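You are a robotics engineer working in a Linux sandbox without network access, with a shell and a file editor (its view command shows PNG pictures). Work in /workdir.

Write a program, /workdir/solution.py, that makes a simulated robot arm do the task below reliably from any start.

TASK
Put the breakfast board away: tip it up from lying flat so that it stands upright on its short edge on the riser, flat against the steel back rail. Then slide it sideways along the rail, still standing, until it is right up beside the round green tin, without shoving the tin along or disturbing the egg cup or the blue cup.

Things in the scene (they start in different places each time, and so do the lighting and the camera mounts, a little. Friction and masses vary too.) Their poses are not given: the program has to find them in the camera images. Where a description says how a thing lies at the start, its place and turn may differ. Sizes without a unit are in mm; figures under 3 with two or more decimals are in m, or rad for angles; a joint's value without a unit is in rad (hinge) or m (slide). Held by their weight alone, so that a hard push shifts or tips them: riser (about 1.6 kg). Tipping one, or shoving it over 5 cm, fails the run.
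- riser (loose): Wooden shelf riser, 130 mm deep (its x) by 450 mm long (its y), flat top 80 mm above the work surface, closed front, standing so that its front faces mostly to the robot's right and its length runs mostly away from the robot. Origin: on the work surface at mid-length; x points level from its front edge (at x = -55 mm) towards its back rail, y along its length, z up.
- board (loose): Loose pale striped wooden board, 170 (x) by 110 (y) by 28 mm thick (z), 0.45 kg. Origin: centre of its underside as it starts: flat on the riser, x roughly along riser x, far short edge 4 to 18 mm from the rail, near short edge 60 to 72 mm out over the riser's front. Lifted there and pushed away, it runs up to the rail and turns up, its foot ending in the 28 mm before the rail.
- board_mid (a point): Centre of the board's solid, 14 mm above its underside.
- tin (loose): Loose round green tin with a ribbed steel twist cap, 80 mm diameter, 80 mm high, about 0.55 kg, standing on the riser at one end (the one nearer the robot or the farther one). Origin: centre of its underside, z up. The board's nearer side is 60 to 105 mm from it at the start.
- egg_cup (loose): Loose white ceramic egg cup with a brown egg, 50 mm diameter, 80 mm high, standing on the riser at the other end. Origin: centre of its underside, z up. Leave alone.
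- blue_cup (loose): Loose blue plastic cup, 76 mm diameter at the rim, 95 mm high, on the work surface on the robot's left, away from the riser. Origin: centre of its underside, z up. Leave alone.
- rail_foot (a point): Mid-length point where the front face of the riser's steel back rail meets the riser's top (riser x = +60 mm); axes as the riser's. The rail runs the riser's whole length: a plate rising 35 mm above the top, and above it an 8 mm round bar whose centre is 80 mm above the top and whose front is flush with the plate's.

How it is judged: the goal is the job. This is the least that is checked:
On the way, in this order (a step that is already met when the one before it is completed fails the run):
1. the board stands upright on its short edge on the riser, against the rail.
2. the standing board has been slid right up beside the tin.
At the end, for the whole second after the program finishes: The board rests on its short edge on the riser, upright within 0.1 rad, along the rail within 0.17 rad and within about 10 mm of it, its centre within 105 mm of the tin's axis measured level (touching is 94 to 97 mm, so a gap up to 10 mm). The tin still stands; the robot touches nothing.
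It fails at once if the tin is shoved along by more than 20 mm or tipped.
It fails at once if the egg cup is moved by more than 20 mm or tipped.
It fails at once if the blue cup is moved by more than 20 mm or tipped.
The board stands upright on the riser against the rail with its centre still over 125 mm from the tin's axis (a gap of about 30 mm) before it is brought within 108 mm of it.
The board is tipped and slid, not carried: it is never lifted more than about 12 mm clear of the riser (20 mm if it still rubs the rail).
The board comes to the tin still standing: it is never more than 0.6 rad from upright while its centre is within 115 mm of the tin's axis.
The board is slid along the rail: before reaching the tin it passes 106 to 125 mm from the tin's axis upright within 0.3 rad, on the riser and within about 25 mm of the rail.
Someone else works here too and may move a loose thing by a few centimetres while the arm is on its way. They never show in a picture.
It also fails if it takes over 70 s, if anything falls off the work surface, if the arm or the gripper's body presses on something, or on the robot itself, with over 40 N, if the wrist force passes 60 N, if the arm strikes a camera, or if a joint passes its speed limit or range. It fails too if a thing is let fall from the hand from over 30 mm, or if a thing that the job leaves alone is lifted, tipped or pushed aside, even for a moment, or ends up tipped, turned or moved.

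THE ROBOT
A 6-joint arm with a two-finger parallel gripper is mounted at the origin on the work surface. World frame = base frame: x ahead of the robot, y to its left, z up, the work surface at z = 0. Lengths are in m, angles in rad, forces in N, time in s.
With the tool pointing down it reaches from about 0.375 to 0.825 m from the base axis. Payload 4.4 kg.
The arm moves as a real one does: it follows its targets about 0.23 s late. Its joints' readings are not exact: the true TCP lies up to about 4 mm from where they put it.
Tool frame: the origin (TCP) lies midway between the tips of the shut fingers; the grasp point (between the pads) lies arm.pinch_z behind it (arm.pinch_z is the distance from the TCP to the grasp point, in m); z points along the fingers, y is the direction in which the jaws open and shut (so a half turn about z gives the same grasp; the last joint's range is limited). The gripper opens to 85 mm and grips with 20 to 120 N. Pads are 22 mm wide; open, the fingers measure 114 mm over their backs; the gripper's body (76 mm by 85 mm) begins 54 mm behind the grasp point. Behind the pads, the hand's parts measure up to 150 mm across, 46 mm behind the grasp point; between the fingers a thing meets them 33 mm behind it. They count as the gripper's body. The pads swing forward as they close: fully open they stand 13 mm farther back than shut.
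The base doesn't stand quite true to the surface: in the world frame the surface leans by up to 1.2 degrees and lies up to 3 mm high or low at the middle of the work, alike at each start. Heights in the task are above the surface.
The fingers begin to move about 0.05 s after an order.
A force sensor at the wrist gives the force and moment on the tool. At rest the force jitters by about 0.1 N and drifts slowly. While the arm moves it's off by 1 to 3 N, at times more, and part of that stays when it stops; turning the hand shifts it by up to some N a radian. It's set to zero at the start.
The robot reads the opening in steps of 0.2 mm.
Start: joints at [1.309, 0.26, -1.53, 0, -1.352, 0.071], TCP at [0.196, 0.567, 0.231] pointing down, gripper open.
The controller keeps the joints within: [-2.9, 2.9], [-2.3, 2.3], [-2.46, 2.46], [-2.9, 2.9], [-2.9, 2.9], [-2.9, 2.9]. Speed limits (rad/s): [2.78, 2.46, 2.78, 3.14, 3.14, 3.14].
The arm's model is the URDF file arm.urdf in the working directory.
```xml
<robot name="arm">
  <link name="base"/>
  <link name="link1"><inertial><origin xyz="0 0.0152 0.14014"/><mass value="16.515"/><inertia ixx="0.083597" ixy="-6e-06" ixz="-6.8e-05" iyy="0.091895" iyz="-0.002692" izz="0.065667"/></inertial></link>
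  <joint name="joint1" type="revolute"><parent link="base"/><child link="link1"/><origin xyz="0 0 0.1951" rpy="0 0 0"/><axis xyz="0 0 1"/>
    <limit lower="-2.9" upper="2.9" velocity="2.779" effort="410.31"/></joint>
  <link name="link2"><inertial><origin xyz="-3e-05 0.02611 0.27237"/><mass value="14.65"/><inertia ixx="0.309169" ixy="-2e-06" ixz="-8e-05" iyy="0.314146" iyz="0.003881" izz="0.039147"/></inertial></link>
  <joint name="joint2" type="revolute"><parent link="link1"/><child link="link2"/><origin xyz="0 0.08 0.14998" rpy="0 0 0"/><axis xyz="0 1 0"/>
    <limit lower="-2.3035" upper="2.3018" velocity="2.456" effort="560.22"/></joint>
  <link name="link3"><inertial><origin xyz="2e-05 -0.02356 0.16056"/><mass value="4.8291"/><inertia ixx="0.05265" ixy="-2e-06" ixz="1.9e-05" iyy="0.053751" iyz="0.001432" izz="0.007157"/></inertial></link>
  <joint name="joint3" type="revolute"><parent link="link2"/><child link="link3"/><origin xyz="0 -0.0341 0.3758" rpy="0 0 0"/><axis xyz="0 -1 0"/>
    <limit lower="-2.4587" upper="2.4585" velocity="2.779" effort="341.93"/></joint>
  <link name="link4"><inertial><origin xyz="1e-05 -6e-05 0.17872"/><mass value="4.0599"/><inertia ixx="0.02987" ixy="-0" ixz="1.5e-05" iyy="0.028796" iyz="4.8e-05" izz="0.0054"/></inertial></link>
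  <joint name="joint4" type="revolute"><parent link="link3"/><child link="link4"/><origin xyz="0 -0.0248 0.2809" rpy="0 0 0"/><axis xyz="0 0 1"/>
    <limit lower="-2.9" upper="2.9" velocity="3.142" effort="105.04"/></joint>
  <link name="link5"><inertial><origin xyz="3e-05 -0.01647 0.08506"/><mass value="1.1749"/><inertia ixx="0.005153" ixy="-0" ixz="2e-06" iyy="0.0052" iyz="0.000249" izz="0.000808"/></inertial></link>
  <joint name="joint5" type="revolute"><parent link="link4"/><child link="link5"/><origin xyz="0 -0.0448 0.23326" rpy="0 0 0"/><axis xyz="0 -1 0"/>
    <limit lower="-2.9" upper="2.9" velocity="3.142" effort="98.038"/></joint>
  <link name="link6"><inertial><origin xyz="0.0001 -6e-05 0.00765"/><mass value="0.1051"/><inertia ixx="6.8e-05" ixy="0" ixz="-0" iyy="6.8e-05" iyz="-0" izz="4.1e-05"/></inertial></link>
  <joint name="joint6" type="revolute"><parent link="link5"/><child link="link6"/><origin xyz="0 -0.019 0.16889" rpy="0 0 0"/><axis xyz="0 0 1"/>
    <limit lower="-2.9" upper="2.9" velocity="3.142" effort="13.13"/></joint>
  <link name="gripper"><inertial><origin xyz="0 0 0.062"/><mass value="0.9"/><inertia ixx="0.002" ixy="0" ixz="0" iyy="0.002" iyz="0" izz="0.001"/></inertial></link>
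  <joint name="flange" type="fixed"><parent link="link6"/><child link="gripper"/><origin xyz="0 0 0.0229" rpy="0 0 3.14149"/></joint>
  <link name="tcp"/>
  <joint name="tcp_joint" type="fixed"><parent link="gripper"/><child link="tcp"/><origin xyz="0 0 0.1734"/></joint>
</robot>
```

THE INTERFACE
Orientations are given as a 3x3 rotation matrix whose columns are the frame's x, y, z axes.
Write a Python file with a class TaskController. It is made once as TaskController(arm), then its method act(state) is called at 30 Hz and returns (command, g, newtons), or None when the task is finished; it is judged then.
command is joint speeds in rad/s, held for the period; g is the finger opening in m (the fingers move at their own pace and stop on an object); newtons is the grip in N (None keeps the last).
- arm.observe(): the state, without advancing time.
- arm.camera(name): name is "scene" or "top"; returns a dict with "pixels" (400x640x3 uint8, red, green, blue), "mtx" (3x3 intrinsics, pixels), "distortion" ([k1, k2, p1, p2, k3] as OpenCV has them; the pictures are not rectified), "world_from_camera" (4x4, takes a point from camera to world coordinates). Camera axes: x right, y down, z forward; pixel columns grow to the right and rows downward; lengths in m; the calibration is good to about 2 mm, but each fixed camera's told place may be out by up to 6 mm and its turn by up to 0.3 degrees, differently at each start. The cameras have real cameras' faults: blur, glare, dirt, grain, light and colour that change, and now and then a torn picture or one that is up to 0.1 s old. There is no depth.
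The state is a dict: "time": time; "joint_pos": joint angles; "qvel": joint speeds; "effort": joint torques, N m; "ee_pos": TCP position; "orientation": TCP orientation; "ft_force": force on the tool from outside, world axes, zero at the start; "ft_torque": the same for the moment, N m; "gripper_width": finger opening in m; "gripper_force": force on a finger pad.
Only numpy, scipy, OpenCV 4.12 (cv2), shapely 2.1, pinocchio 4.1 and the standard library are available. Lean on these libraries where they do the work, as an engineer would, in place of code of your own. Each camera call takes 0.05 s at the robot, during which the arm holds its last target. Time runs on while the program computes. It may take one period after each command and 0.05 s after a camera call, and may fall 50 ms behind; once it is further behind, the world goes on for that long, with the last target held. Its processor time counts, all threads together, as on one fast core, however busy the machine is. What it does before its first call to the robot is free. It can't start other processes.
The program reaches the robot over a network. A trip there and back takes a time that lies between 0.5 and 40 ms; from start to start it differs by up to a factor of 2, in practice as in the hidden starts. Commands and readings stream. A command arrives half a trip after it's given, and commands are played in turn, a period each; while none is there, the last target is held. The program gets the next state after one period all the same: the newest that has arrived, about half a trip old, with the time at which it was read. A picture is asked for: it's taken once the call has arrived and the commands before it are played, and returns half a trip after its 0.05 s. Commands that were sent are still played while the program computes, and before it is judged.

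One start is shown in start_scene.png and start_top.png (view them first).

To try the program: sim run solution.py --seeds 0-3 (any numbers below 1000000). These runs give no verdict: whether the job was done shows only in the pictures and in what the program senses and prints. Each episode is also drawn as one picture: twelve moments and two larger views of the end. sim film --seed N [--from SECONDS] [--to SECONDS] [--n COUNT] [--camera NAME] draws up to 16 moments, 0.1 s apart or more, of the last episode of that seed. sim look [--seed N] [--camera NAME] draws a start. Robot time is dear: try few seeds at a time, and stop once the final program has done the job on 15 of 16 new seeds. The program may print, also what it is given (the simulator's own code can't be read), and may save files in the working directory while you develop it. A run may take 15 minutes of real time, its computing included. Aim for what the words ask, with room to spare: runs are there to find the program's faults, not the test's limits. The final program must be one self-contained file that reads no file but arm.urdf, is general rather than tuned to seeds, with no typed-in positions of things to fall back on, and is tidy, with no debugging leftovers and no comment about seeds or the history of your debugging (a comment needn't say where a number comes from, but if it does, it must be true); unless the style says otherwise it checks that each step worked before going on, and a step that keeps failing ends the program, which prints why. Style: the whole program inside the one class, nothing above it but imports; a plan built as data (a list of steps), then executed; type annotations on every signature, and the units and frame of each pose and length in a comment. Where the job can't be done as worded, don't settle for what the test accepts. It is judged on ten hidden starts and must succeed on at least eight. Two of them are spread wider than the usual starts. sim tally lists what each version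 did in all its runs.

View /workdir/start_scene.png

View /workdir/start_top.png

```bash
cd /workdir; ls -la; cat arm.urdf | head -50; sim --help; nproc; python3 -c "import matplotlib; print(matplotlib.__version__)"; python3 -V; pip list 2>/dev/null
```

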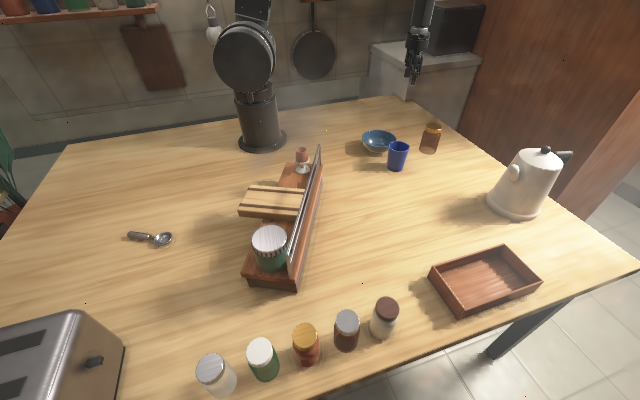

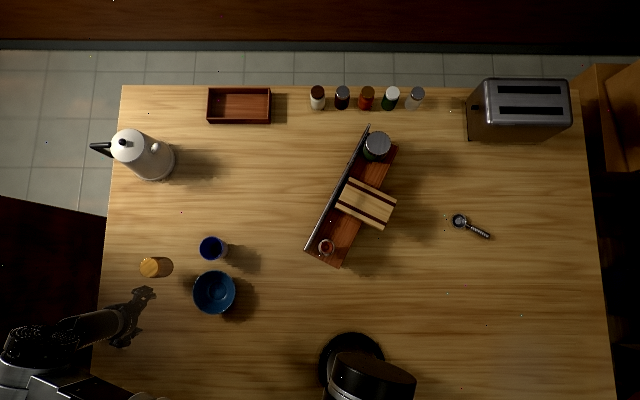

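```text
total 576
drwxr-xr-x  3 agent agent   4096 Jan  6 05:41 .
drwxr-xr-x 23 root  root    4096 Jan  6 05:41 ..
-rw-r--r--  1 agent agent   3039 Jan  1  1970 arm.urdf
drwxr-xr-x  2 agent agent   4096 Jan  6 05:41 pics
-rw-r--r--  1 agent agent 271556 Jan  1  1970 start_scene.png
-rw-r--r--  1 agent agent 296335 Jan  1  1970 start_top.png
<robot name="arm">
  <link name="base"/>
  <link name="link1"><inertial><origin xyz="0 0.0152 0.14014"/><mass value="16.515"/><inertia ixx="0.083597" ixy="-6e-06" ixz="-6.8e-05" iyy="0.091895" iyz="-0.002692" izz="0.065667"/></inertial></link>
  <joint name="joint1" type="revolute"><parent link="base"/><child link="link1"/><origin xyz="0 0 0.1951" rpy="0 0 0"/><axis xyz="0 0 1"/>
    <limit lower="-2.9" upper="2.9" velocity="2.779" effort="410.31"/></joint>
  <link name="link2"><inertial><origin xyz="-3e-05 0.02611 0.27237"/><mass value="14.65"/><inertia ixx="0.309169" ixy="-2e-06" ixz="-8e-05" iyy="0.314146" iyz="0.003881" izz="0.039147"/></inertial></link>
  <joint name="joint2" type="revolute"><parent link="link1"/><child link="link2"/><origin xyz="0 0.08 0.14998" rpy="0 0 0"/><axis xyz="0 1 0"/>
    <limit lower="-2.3035" upper="2.3018" velocity="2.456" effort="560.22"/></joint>
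  <link name="link3"><inertial><origin xyz="2e-05 -0.02356 0.16056"/><mass value="4.8291"/><inertia ixx="0.05265" ixy="-2e-06" ixz="1.9e-05" iyy="0.053751" iyz="0.001432" izz="0.007157"/></inertial></link>
  <joint name="joint3" type="revolute"><parent link="link2"/><child link="link3"/><origin xyz="0 -0.0341 0.3758" rpy="0 0 0"/><axis xyz="0 -1 0"/>
    <limit lower="-2.4587" upper="2.4585" velocity="2.779" effort="341.93"/></joint>
  <link name="link4"><inertial><origin xyz="1e-05 -6e-05 0.17872"/><mass value="4.0599"/><inertia ixx="0.02987" ixy="-0" ixz="1.5e-05" iyy="0.028796" iyz="4.8e-05" izz="0.0054"/></inertial></link>
  <joint name="joint4" type="revolute"><parent link="link3"/><child link="link4"/><origin xyz="0 -0.0248 0.2809" rpy="0 0 0"/><axis xyz="0 0 1"/>
    <limit lower="-2.9" upper="2.9" velocity="3.142" effort="105.04"/></joint>
  <link name="link5"><inertial><origin xyz="3e-05 -0.01647 0.08506"/><mass value="1.1749"/><inertia ixx="0.005153" ixy="-0" ixz="2e-06" iyy="0.0052" iyz="0.000249" izz="0.000808"/></inertial></link>
  <joint name="joint5" type="revolute"><parent link="link4"/><child link="link5"/><origin xyz="0 -0.0448 0.23326" rpy="0 0 0"/><axis xyz="0 -1 0"/>
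    <limit lower="-2.9" upper="2.9" velocity="3.142" effort="98.038"/></joint>
  <link name="link6"><inertial><origin xyz="0.0001 -6e-05 0.00765"/><mass value="0.1051"/><inertia ixx="6.8e-05" ixy="0" ixz="-0" iyy="6.8e-05" iyz="-0" izz="4.1e-05"/></inertial></link>
  <joint name="joint6" type="revolute"><parent link="link5"/><child link="link6"/><origin xyz="0 -0.019 0.16889" rpy="0 0 0"/><axis xyz="0 0 1"/>
    <limit lower="-2.9" upper="2.9" velocity="3.142" effort="13.13"/></joint>
  <link name="gripper"><inertial><origin xyz="0 0 0.062"/><mass value="0.9"/><inertia ixx="0.002" ixy="0" ixz="0" iyy="0.002" iyz="0" izz="0.001"/></inertial></link>
  <joint name="flange" type="fixed"><parent link="link6"/><child link="gripper"/><origin xyz="0 0 0.0229" rpy="0 0 3.14149"/></joint>
  <link name="tcp"/>
  <joint name="tcp_joint" type="fixed"><parent link="gripper"/><child link="tcp"/><origin xyz="0 0 0.1734"/></joint>
</robot>usage: sim [-h] {run,look,film,tally} ...

positional arguments:
  {run,look,film,tally}

options:
  -h, --help            show this help message and exit
4
Python 3.13.15
Traceback (most recent call last):
  File "<string>", line 1, in <module>
    import matplotlib; print(matplotlib.__version__)
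    ^^^^^^^^^^^^^^^^^
ModuleNotFoundError: No module named 'matplotlib'
```

```bash
cd /workdir; sim run --help; sim look --help; sim film --help; sim tally; ls pics; for s in 0 1 2 3 4 5; do sim look --seed $s; done; ls pics
```

```text
usage: sim run [-h] [--seeds SEEDS] [--film] program

positional arguments:
  program

options:
  -h, --help     show this help message and exit
  --seeds SEEDS
  --film
usage: sim look [-h] [--seed SEED] [--camera CAMERA]

options:
  -h, --help       show this help message and exit
  --seed SEED
  --camera CAMERA
usage: sim film [-h] [--seed SEED] [--from START] [--to STOP] [--n N]
                [--camera CAMERA]

options:
  -h, --help       show this help message and exit
  --seed SEED
  --from START
  --to STOP
  --n N
  --camera CAMERA
no runs yet
picture: /workdir/pics/look_1.png
picture: /workdir/pics/look_2.png
picture: /workdir/pics/look_3.png
picture: /workdir/pics/look_4.png
picture: /workdir/pics/look_5.png
picture: /workdir/pics/look_6.png
look_1.png
look_2.png
look_3.png
look_4.png
look_5.png
look_6.png
```

View /workdir/pics/look_1.png

```bash
cd /workdir; python3 -c "
import cv2
for i in range(1,7): print(cv2.imread(f'pics/look_{i}.png').shape)"
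```

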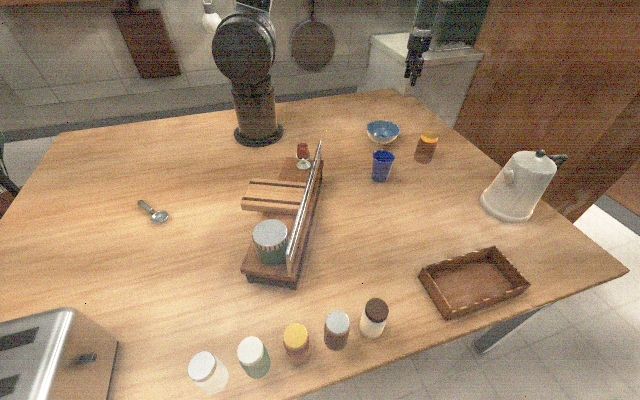

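```text
(400, 640, 3)
(400, 640, 3)
(400, 640, 3)
(400, 640, 3)
(400, 640, 3)
(400, 640, 3)
```

```bash
cd /workdir; mkdir -p data dev; cat > dev/cap.py <<'E'
import numpy as np, pickle, os, time
class TaskController:
    def __init__(self, arm):
        self.arm=arm
    def act(self, state):
        d={'state':state,'pinch':self.arm.pinch_z,'scene':[],'top':[]}
        for i in range(5):
            for c in('scene','top'): d[c].append(self.arm.camera(c))
        print(self.arm.observe()['time'], self.arm.pinch_z, [a for a in dir(self.arm) if a[0]!='_'], os.getcwd())
        print(d['top'][0]['world_from_camera'][:3,3], d['scene'][0]['world_from_camera'][:3,3])
        pickle.dump(d,open('data/cap_%d.pkl'%time.time_ns(),'wb'))
        return None
E
time sim run dev/cap.py --seeds 0-11; ls data pics
```

```text
seed 0: ran (1.82 s)
  peaks (forces smoothed over 0.04 s; joint_speed as a share of its limit): {'wrist_N': 0.04, 'joint_speed': 0.0}
  printed:
    0.525 0.0187 ['PlanningError', 'camera', 'observe', 'pinch_z'] /workdir
    [0.32832477 0.07572714 1.20472417] [ 1.0861361  -0.07918882  0.64826936]
seed 1: ran (1.82 s)
  peaks (forces smoothed over 0.04 s; joint_speed as a share of its limit): {'wrist_N': 0.04, 'joint_speed': 0.0}
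  printed:
    0.525 0.0187 ['PlanningError', 'camera', 'observe', 'pinch_z'] /workdir
    [0.31068935 0.08588994 1.22587712] [ 1.08916599 -0.09985378  0.60950418]
seed 2: ran (1.82 s)
  peaks (forces smoothed over 0.04 s; joint_speed as a share of its limit): {'wrist_N': 0.04, 'joint_speed': 0.0}
  printed:
    0.5167 0.0187 ['PlanningError', 'camera', 'observe', 'pinch_z'] /workdir
    [0.32208497 0.1027383  1.23158463] [ 1.10553093 -0.07275796  0.63427945]
seed 3: ran (1.82 s)
  peaks (forces smoothed over 0.04 s; joint_speed as a share of its limit): {'wrist_N': 0.04, 'joint_speed': 0.0}
  printed:
    0.525 0.0187 ['PlanningError', 'camera', 'observe', 'pinch_z'] /workdir
    [0.33510987 0.08592477 1.23224856] [ 1.10474788 -0.08822048  0.63524958]
seed 4: ran (1.82 s)
  peaks (forces smoothed over 0.04 s; joint_speed as a share of its limit): {'wrist_N': 0.04, 'joint_speed': 0.0}
  printed:
    0.5167 0.0187 ['PlanningError', 'camera', 'observe', 'pinch_z'] /workdir
    [0.3117254  0.07272365 1.2290174 ] [ 1.10231997 -0.0631352   0.63536203]
seed 5: ran (1.82 s)
  peaks (forces smoothed over 0.04 s; joint_speed as a share of its limit): {'wrist_N': 0.04, 'joint_speed': 0.0}
  printed:
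    0.525 0.0187 ['PlanningError', 'camera', 'observe', 'pinch_z'] /workdir
    [0.32069654 0.09790372 1.21723161] [ 1.09255497 -0.09111752  0.63394786]
seed 6: ran (1.82 s)
  peaks (forces smoothed over 0.04 s; joint_speed as a share of its limit): {'wrist_N': 0.04, 'joint_speed': 0.0}
  printed:
    0.525 0.0187 ['PlanningError', 'camera', 'observe', 'pinch_z'] /workdir
    [0.34784943 0.07186244 1.21930187] [ 1.08784463 -0.0848416   0.64070966]
seed 7: ran (1.82 s)
  peaks (forces smoothed over 0.04 s; joint_speed as a share of its limit): {'wrist_N': 0.04, 'joint_speed': 0.0}
  printed:
    0.5167 0.0187 ['PlanningError', 'camera', 'observe', 'pinch_z'] /workdir
    [0.30758424 0.0767751  1.20969404] [ 1.08062551 -0.09560867  0.60887295]
seed 8: ran (1.82 s)
  peaks (forces smoothed over 0.04 s; joint_speed as a share of its limit): {'wrist_N': 0.04, 'joint_speed': 0.0}
  printed:
    0.5167 0.0187 ['PlanningError', 'camera', 'observe', 'pinch_z'] /workdir
    [0.3426664  0.0944304  1.22211369] [ 1.11968339 -0.07920955  0.60910658]
seed 9: ran (1.82 s)
  peaks (forces smoothed over 0.04 s; joint_speed as a share of its limit): {'wrist_N': 0.04, 'joint_speed': 0.0}
  printed:
    0.5167 0.0187 ['PlanningError', 'camera', 'observe', 'pinch_z'] /workdir
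    [0.32102636 0.08510276 1.23061818] [ 1.09384828 -0.07163279  0.621175  ]
seed 10: ran (1.82 s)
  peaks (forces smoothed over 0.04 s; joint_speed as a share of its limit): {'wrist_N': 0.04, 'joint_speed': 0.0}
  printed:
    0.5167 0.0187 ['PlanningError', 'camera', 'observe', 'pinch_z'] /workdir
    [0.34743293 0.07597248 1.23619576] [ 1.08939005 -0.07397551  0.63250257]
seed 11: ran (1.82 s)
  peaks (forces smoothed over 0.04 s; joint_speed as a share of its limit): {'wrist_N': 0.04, 'joint_speed': 0.0}
  printed:
    0.525 0.0187 ['PlanningError', 'camera', 'observe', 'pinch_z'] /workdir
    [0.31758661 0.07754349 1.23631411] [ 1.08096351 -0.06248215  0.63359263]
12 run
data:
cap_1799214193668118322.pkl
cap_1799214193978501991.pkl
cap_1799214194004875493.pkl
cap_1799214195574460113.pkl
cap_1799214207210282836.pkl
cap_1799214207967301658.pkl
cap_1799214210698667466.pkl
cap_1799214212469333898.pkl
cap_1799214221281506398.pkl
cap_1799214222478833441.pkl
cap_1799214224468833439.pkl
cap_1799214226923594333.pkl

pics:
look_1.png
look_2.png
look_3.png
look_4.png
look_5.png
look_6.png

real	0m45.618s
user	0m0.042s
sys	0m0.023s
```

```bash
cd /workdir; cat > dev/ren.py <<'E'
import pickle,glob,os,numpy as np,cv2
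xs=[0.32832477,0.31068935,0.32208497,0.33510987,0.3117254,0.32069654,0.34784943,0.30758424,0.3426664,0.32102636,0.34743293,0.31758661]
for f in glob.glob('data/cap_*.pkl'):
    d=pickle.load(open(f,'rb')); s=int(np.argmin(abs(np.array(xs)-d['top'][0]['world_from_camera'][0,3])))
    os.rename(f,f'data/s{s}.pkl')
np.set_printoptions(precision=4,suppress=True)
for c,box in(('top',(250,90,450,300)),('scene',(190,110,390,320))):
  T=[]
  for s in range(12):
    d=pickle.load(open(f'data/s{s}.pkl','rb'))
    if s<2: print(c,d[c][0]['mtx'],d[c][0]['distortion'],d[c][0]['world_from_camera'])
    im=np.median([x['pixels'] for x in d[c]],0).astype(np.uint8)[...,::-1]
    im=cv2.resize(im[box[1]:box[3],box[0]:box[2]],None,fx=2.3,fy=2.3,interpolation=cv2.INTER_CUBIC)
    cv2.putText(im,str(s),(5,25),0,.8,(255,255,255),2);T.append(im)
  cv2.imwrite(f'dev/{c}.png',np.vstack([np.hstack(T[i:i+4]) for i in(0,4,8)]))
print(d['state'])
E
python3 dev/ren.py
```

View /workdir/dev/top.png

View /workdir/dev/scene.png

```text
top [[360.0944   0.     323.3778]
 [  0.     359.6389 199.7389]
 [  0.       0.       1.    ]] [-0.0562  0.0644  0.0006  0.0008 -0.0208] [[-0.0072 -0.9809  0.1944  0.3283]
 [-0.9998  0.0106  0.016   0.0757]
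 [-0.0178 -0.1943 -0.9808  1.2047]
 [ 0.      0.      0.      1.    ]]
top [[360.0944   0.     323.3778]
 [  0.     359.6389 199.7389]
 [  0.       0.       1.    ]] [-0.0562  0.0644  0.0006  0.0008 -0.0208] [[-0.0197 -0.9791  0.2025  0.3107]
 [-0.9995  0.0242  0.0198  0.0859]
 [-0.0242 -0.202  -0.9791  1.2259]
 [ 0.      0.      0.      1.    ]]
scene [[273.2963   0.     319.5   ]
 [  0.     273.2963 199.5   ]
 [  0.       0.       1.    ]] [-0.0058  0.0002  0.      0.      0.    ] [[ 0.3007  0.6741 -0.6747  1.0861]
 [ 0.9534 -0.1939  0.2312 -0.0792]
 [ 0.025  -0.7127 -0.701   0.6483]
 [ 0.      0.      0.      1.    ]]
scene [[273.2963   0.     319.5   ]
 [  0.     273.2963 199.5   ]
 [  0.       0.       1.    ]] [-0.0058  0.0002  0.      0.      0.    ] [[ 0.3441  0.6376 -0.6892  1.0892]
 [ 0.9385 -0.2115  0.273  -0.0999]
 [ 0.0283 -0.7408 -0.6712  0.6095]
 [ 0.      0.      0.      1.    ]]
{'time': 0.0, 'joint_pos': array([ 1.3092,  0.2605, -1.5305, -0.    , -1.3517,  0.0713]), 'qvel': array([ 0.0005, -0.0003, -0.0007, -0.0007, -0.0003, -0.0004]), 'effort': array([  0.4319, -58.041 ,  46.1837,  -1.2528,  -0.0884,  -0.1169]), 'ee_pos': array([0.1959, 0.5668, 0.2307]), 'orientation': array([[ 0.3267,  0.9451, -0.0003],
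       [ 0.9451, -0.3267, -0.001 ],
       [-0.0011,  0.0001, -1.    ]]), 'ft_force': array([0., 0., 0.]), 'ft_torque': array([ 0.004 , -0.0074, -0.0066]), 'gripper_force': 0.0, 'gripper_width': 0.085332}
```

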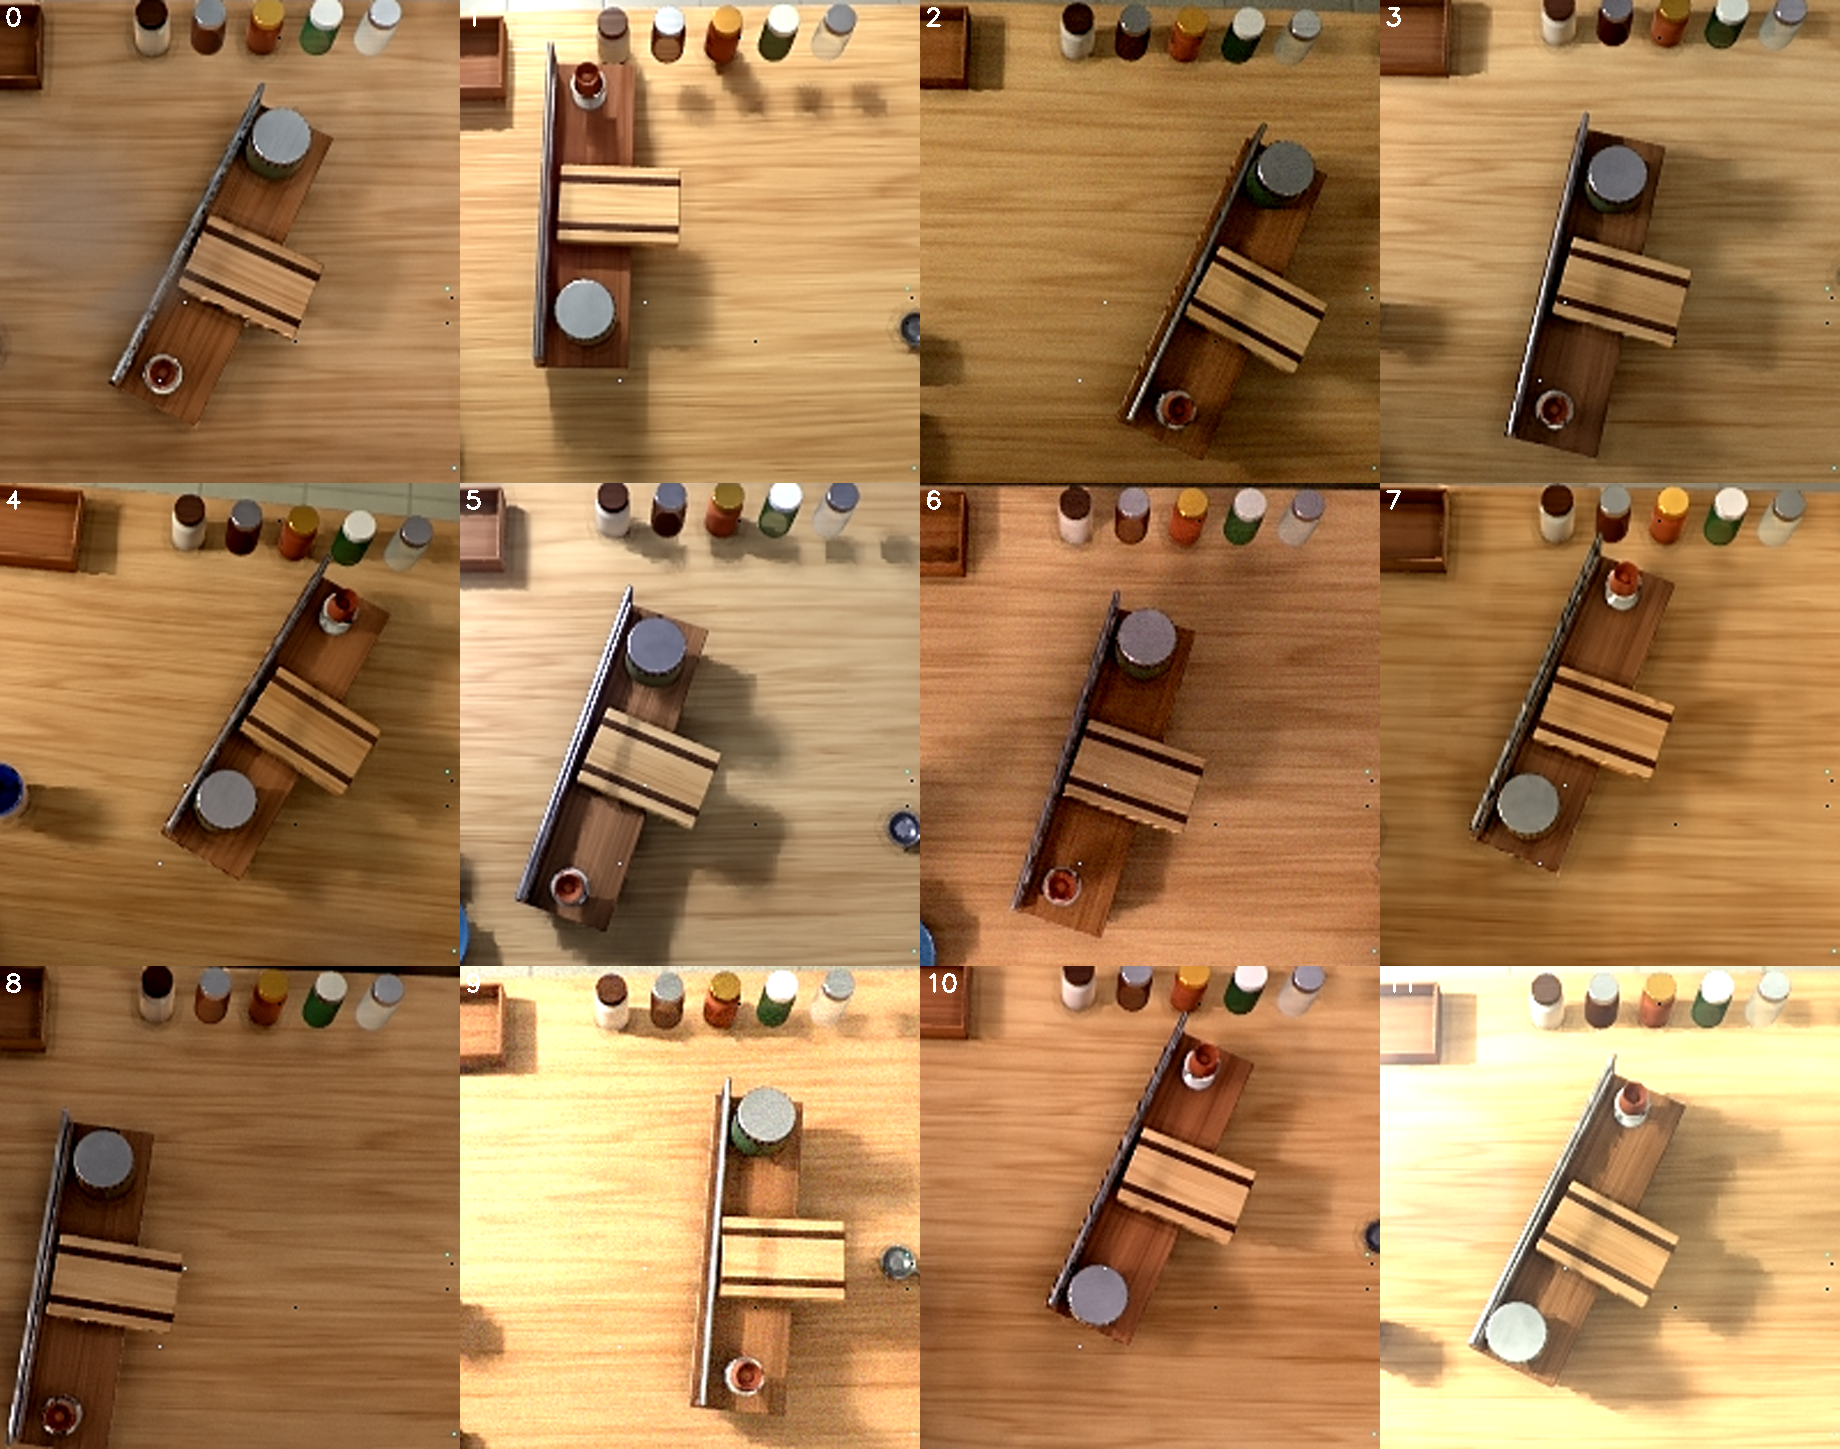

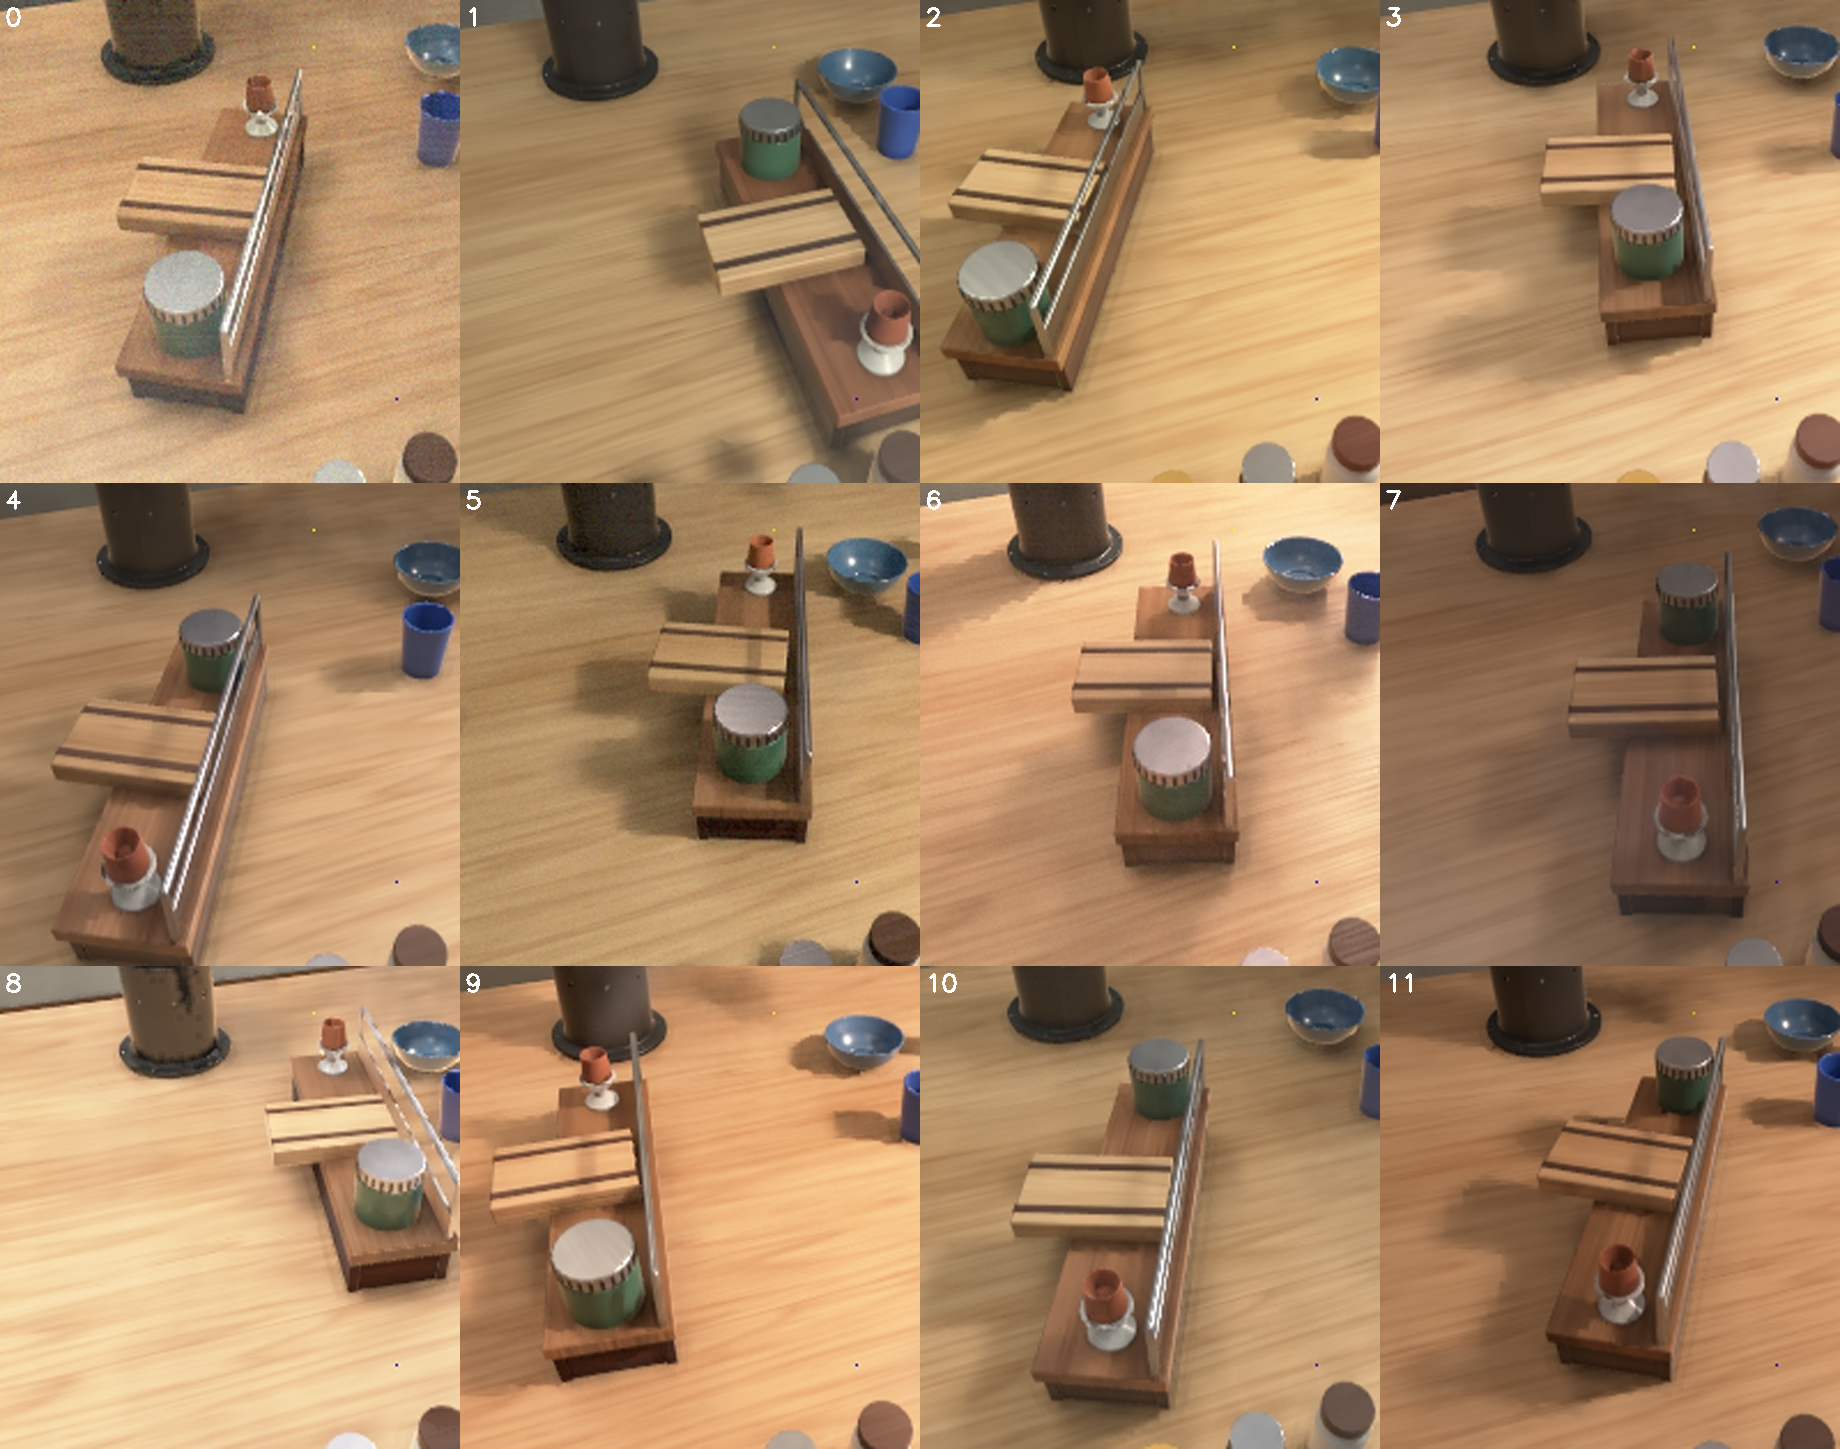

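```bash
cd /workdir; cat > dev/rect.py <<'E'
import pickle,numpy as np,cv2,time
def proj(cam,P):
    T=np.linalg.inv(cam['world_from_camera']); Q=P@T[:3,:3].T+T[:3,3]
    x,y=Q[...,0]/Q[...,2],Q[...,1]/Q[...,2]; k1,k2,p1,p2,k3=cam['distortion']; r=x*x+y*y; f=1+r*(k1+r*(k2+r*k3)); K=cam['mtx']
    return np.stack([K[0,0]*(x*f+2*p1*x*y+p2*(r+2*x*x))+K[0,2],K[1,1]*(y*f+p1*(r+2*y*y)+2*p2*x*y)+K[1,2]],-1)
def rect(cam,im,c,yaw,z,hx,hy,st):
    u,v=np.meshgrid(np.arange(-hx,hx+1e-9,st),np.arange(-hy,hy+1e-9,st))
    P=np.stack([c[0]+u*np.cos(yaw)-v*np.sin(yaw),c[1]+u*np.sin(yaw)+v*np.cos(yaw),0*u+z],-1)
    m=proj(cam,P).astype(np.float32); return cv2.remap(im,m[...,0],m[...,1],cv2.INTER_CUBIC)
if __name__=='__main__':
  out=[];out2=[];prof=[]
  for s in range(12):
    d=pickle.load(open(f'data/s{s}.pkl','rb')); cam=d['top'][0]
    im=np.median([x['pixels'] for x in d['top']],0).astype(np.float32)
    g=np.log(im.mean(2)+8)
    u,v=np.meshgrid(np.arange(-84,85,3),np.arange(-54,55,3))
    tp=1-1.*(abs(abs(v)-32)<6); tp=cv2.GaussianBlur(tp.astype(np.float32),(0,0),1)
    best=(-1,)
    for yaw in np.arange(0.7,2.0,0.02):
        R=rect(cam,g,(0.55,0),yaw,0.108,.3,.3,.003); m=cv2.matchTemplate(R,tp,cv2.TM_CCOEFF_NORMED)
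        _,sc,_,(i,j)=cv2.minMaxLoc(m)
        if sc>best[0]:
            a,b=-.3+.084+i*.003,-.3+.054+j*.003
            best=(sc,yaw,.55+a*np.cos(yaw)-b*np.sin(yaw),a*np.sin(yaw)+b*np.cos(yaw))
    print(s,np.round(best,3))
    R=rect(cam,im,best[2:],best[1],.108,.14,.27,.001); out.append(R)
    prof.append(R[200:341,90:190].mean((1,2)))
  cv2.imwrite('dev/r.png',np.vstack([np.hstack(out[:6]),np.hstack(out[6:])])[...,::-1])
  p=np.mean(prof,0); print([(i-70,int(x)) for i,x in enumerate(p)][::2])
E
python3 dev/rect.py
```

View /workdir/dev/r.png

```text
0 [ 0.753  1.14   0.513 -0.016]
1 [0.777 1.5   0.613 0.119]
2 [ 0.794  1.08   0.474 -0.136]
3 [0.806 1.32  0.477 0.019]
4 [ 0.774  1.1    0.572 -0.082]
5 [0.785 1.16  0.493 0.071]
6 [0.796 1.26  0.497 0.03 ]
7 [0.804 1.26  0.564 0.043]
8 [0.804 1.44  0.456 0.158]
9 [ 0.787  1.52   0.493 -0.108]
10 [ 0.81   1.22   0.575 -0.044]
11 [0.803 1.06  0.507 0.034]
[(-70, 70), (-68, 69), (-66, 67), (-64, 66), (-62, 63), (-60, 56), (-58, 48), (-56, 60), (-54, 102), (-52, 141), (-50, 152), (-48, 150), (-46, 151), (-44, 158), (-42, 144), (-40, 90), (-38, 42), (-36, 28), (-34, 28), (-32, 25), (-30, 45), (-28, 102), (-26, 145), (-24, 149), (-22, 143), (-20, 140), (-18, 141), (-16, 142), (-14, 143), (-12, 144), (-10, 143), (-8, 144), (-6, 145), (-4, 146), (-2, 145), (0, 145), (2, 144), (4, 144), (6, 145), (8, 145), (10, 143), (12, 141), (14, 140), (16, 139), (18, 140), (20, 140), (22, 142), (24, 150), (26, 141), (28, 92), (30, 43), (32, 28), (34, 27), (36, 24), (38, 49), (40, 109), (42, 148), (44, 149), (46, 143), (48, 144), (50, 148), (52, 143), (54, 116), (56, 80), (58, 55), (60, 42), (62, 41), (64, 46), (66, 51), (68, 53), (70, 55)]
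[ WARN:0@4.534] global loadsave.cpp:1063 imwrite_ Unsupported depth image for selected encoder is fallbacked to CV_8U.
```

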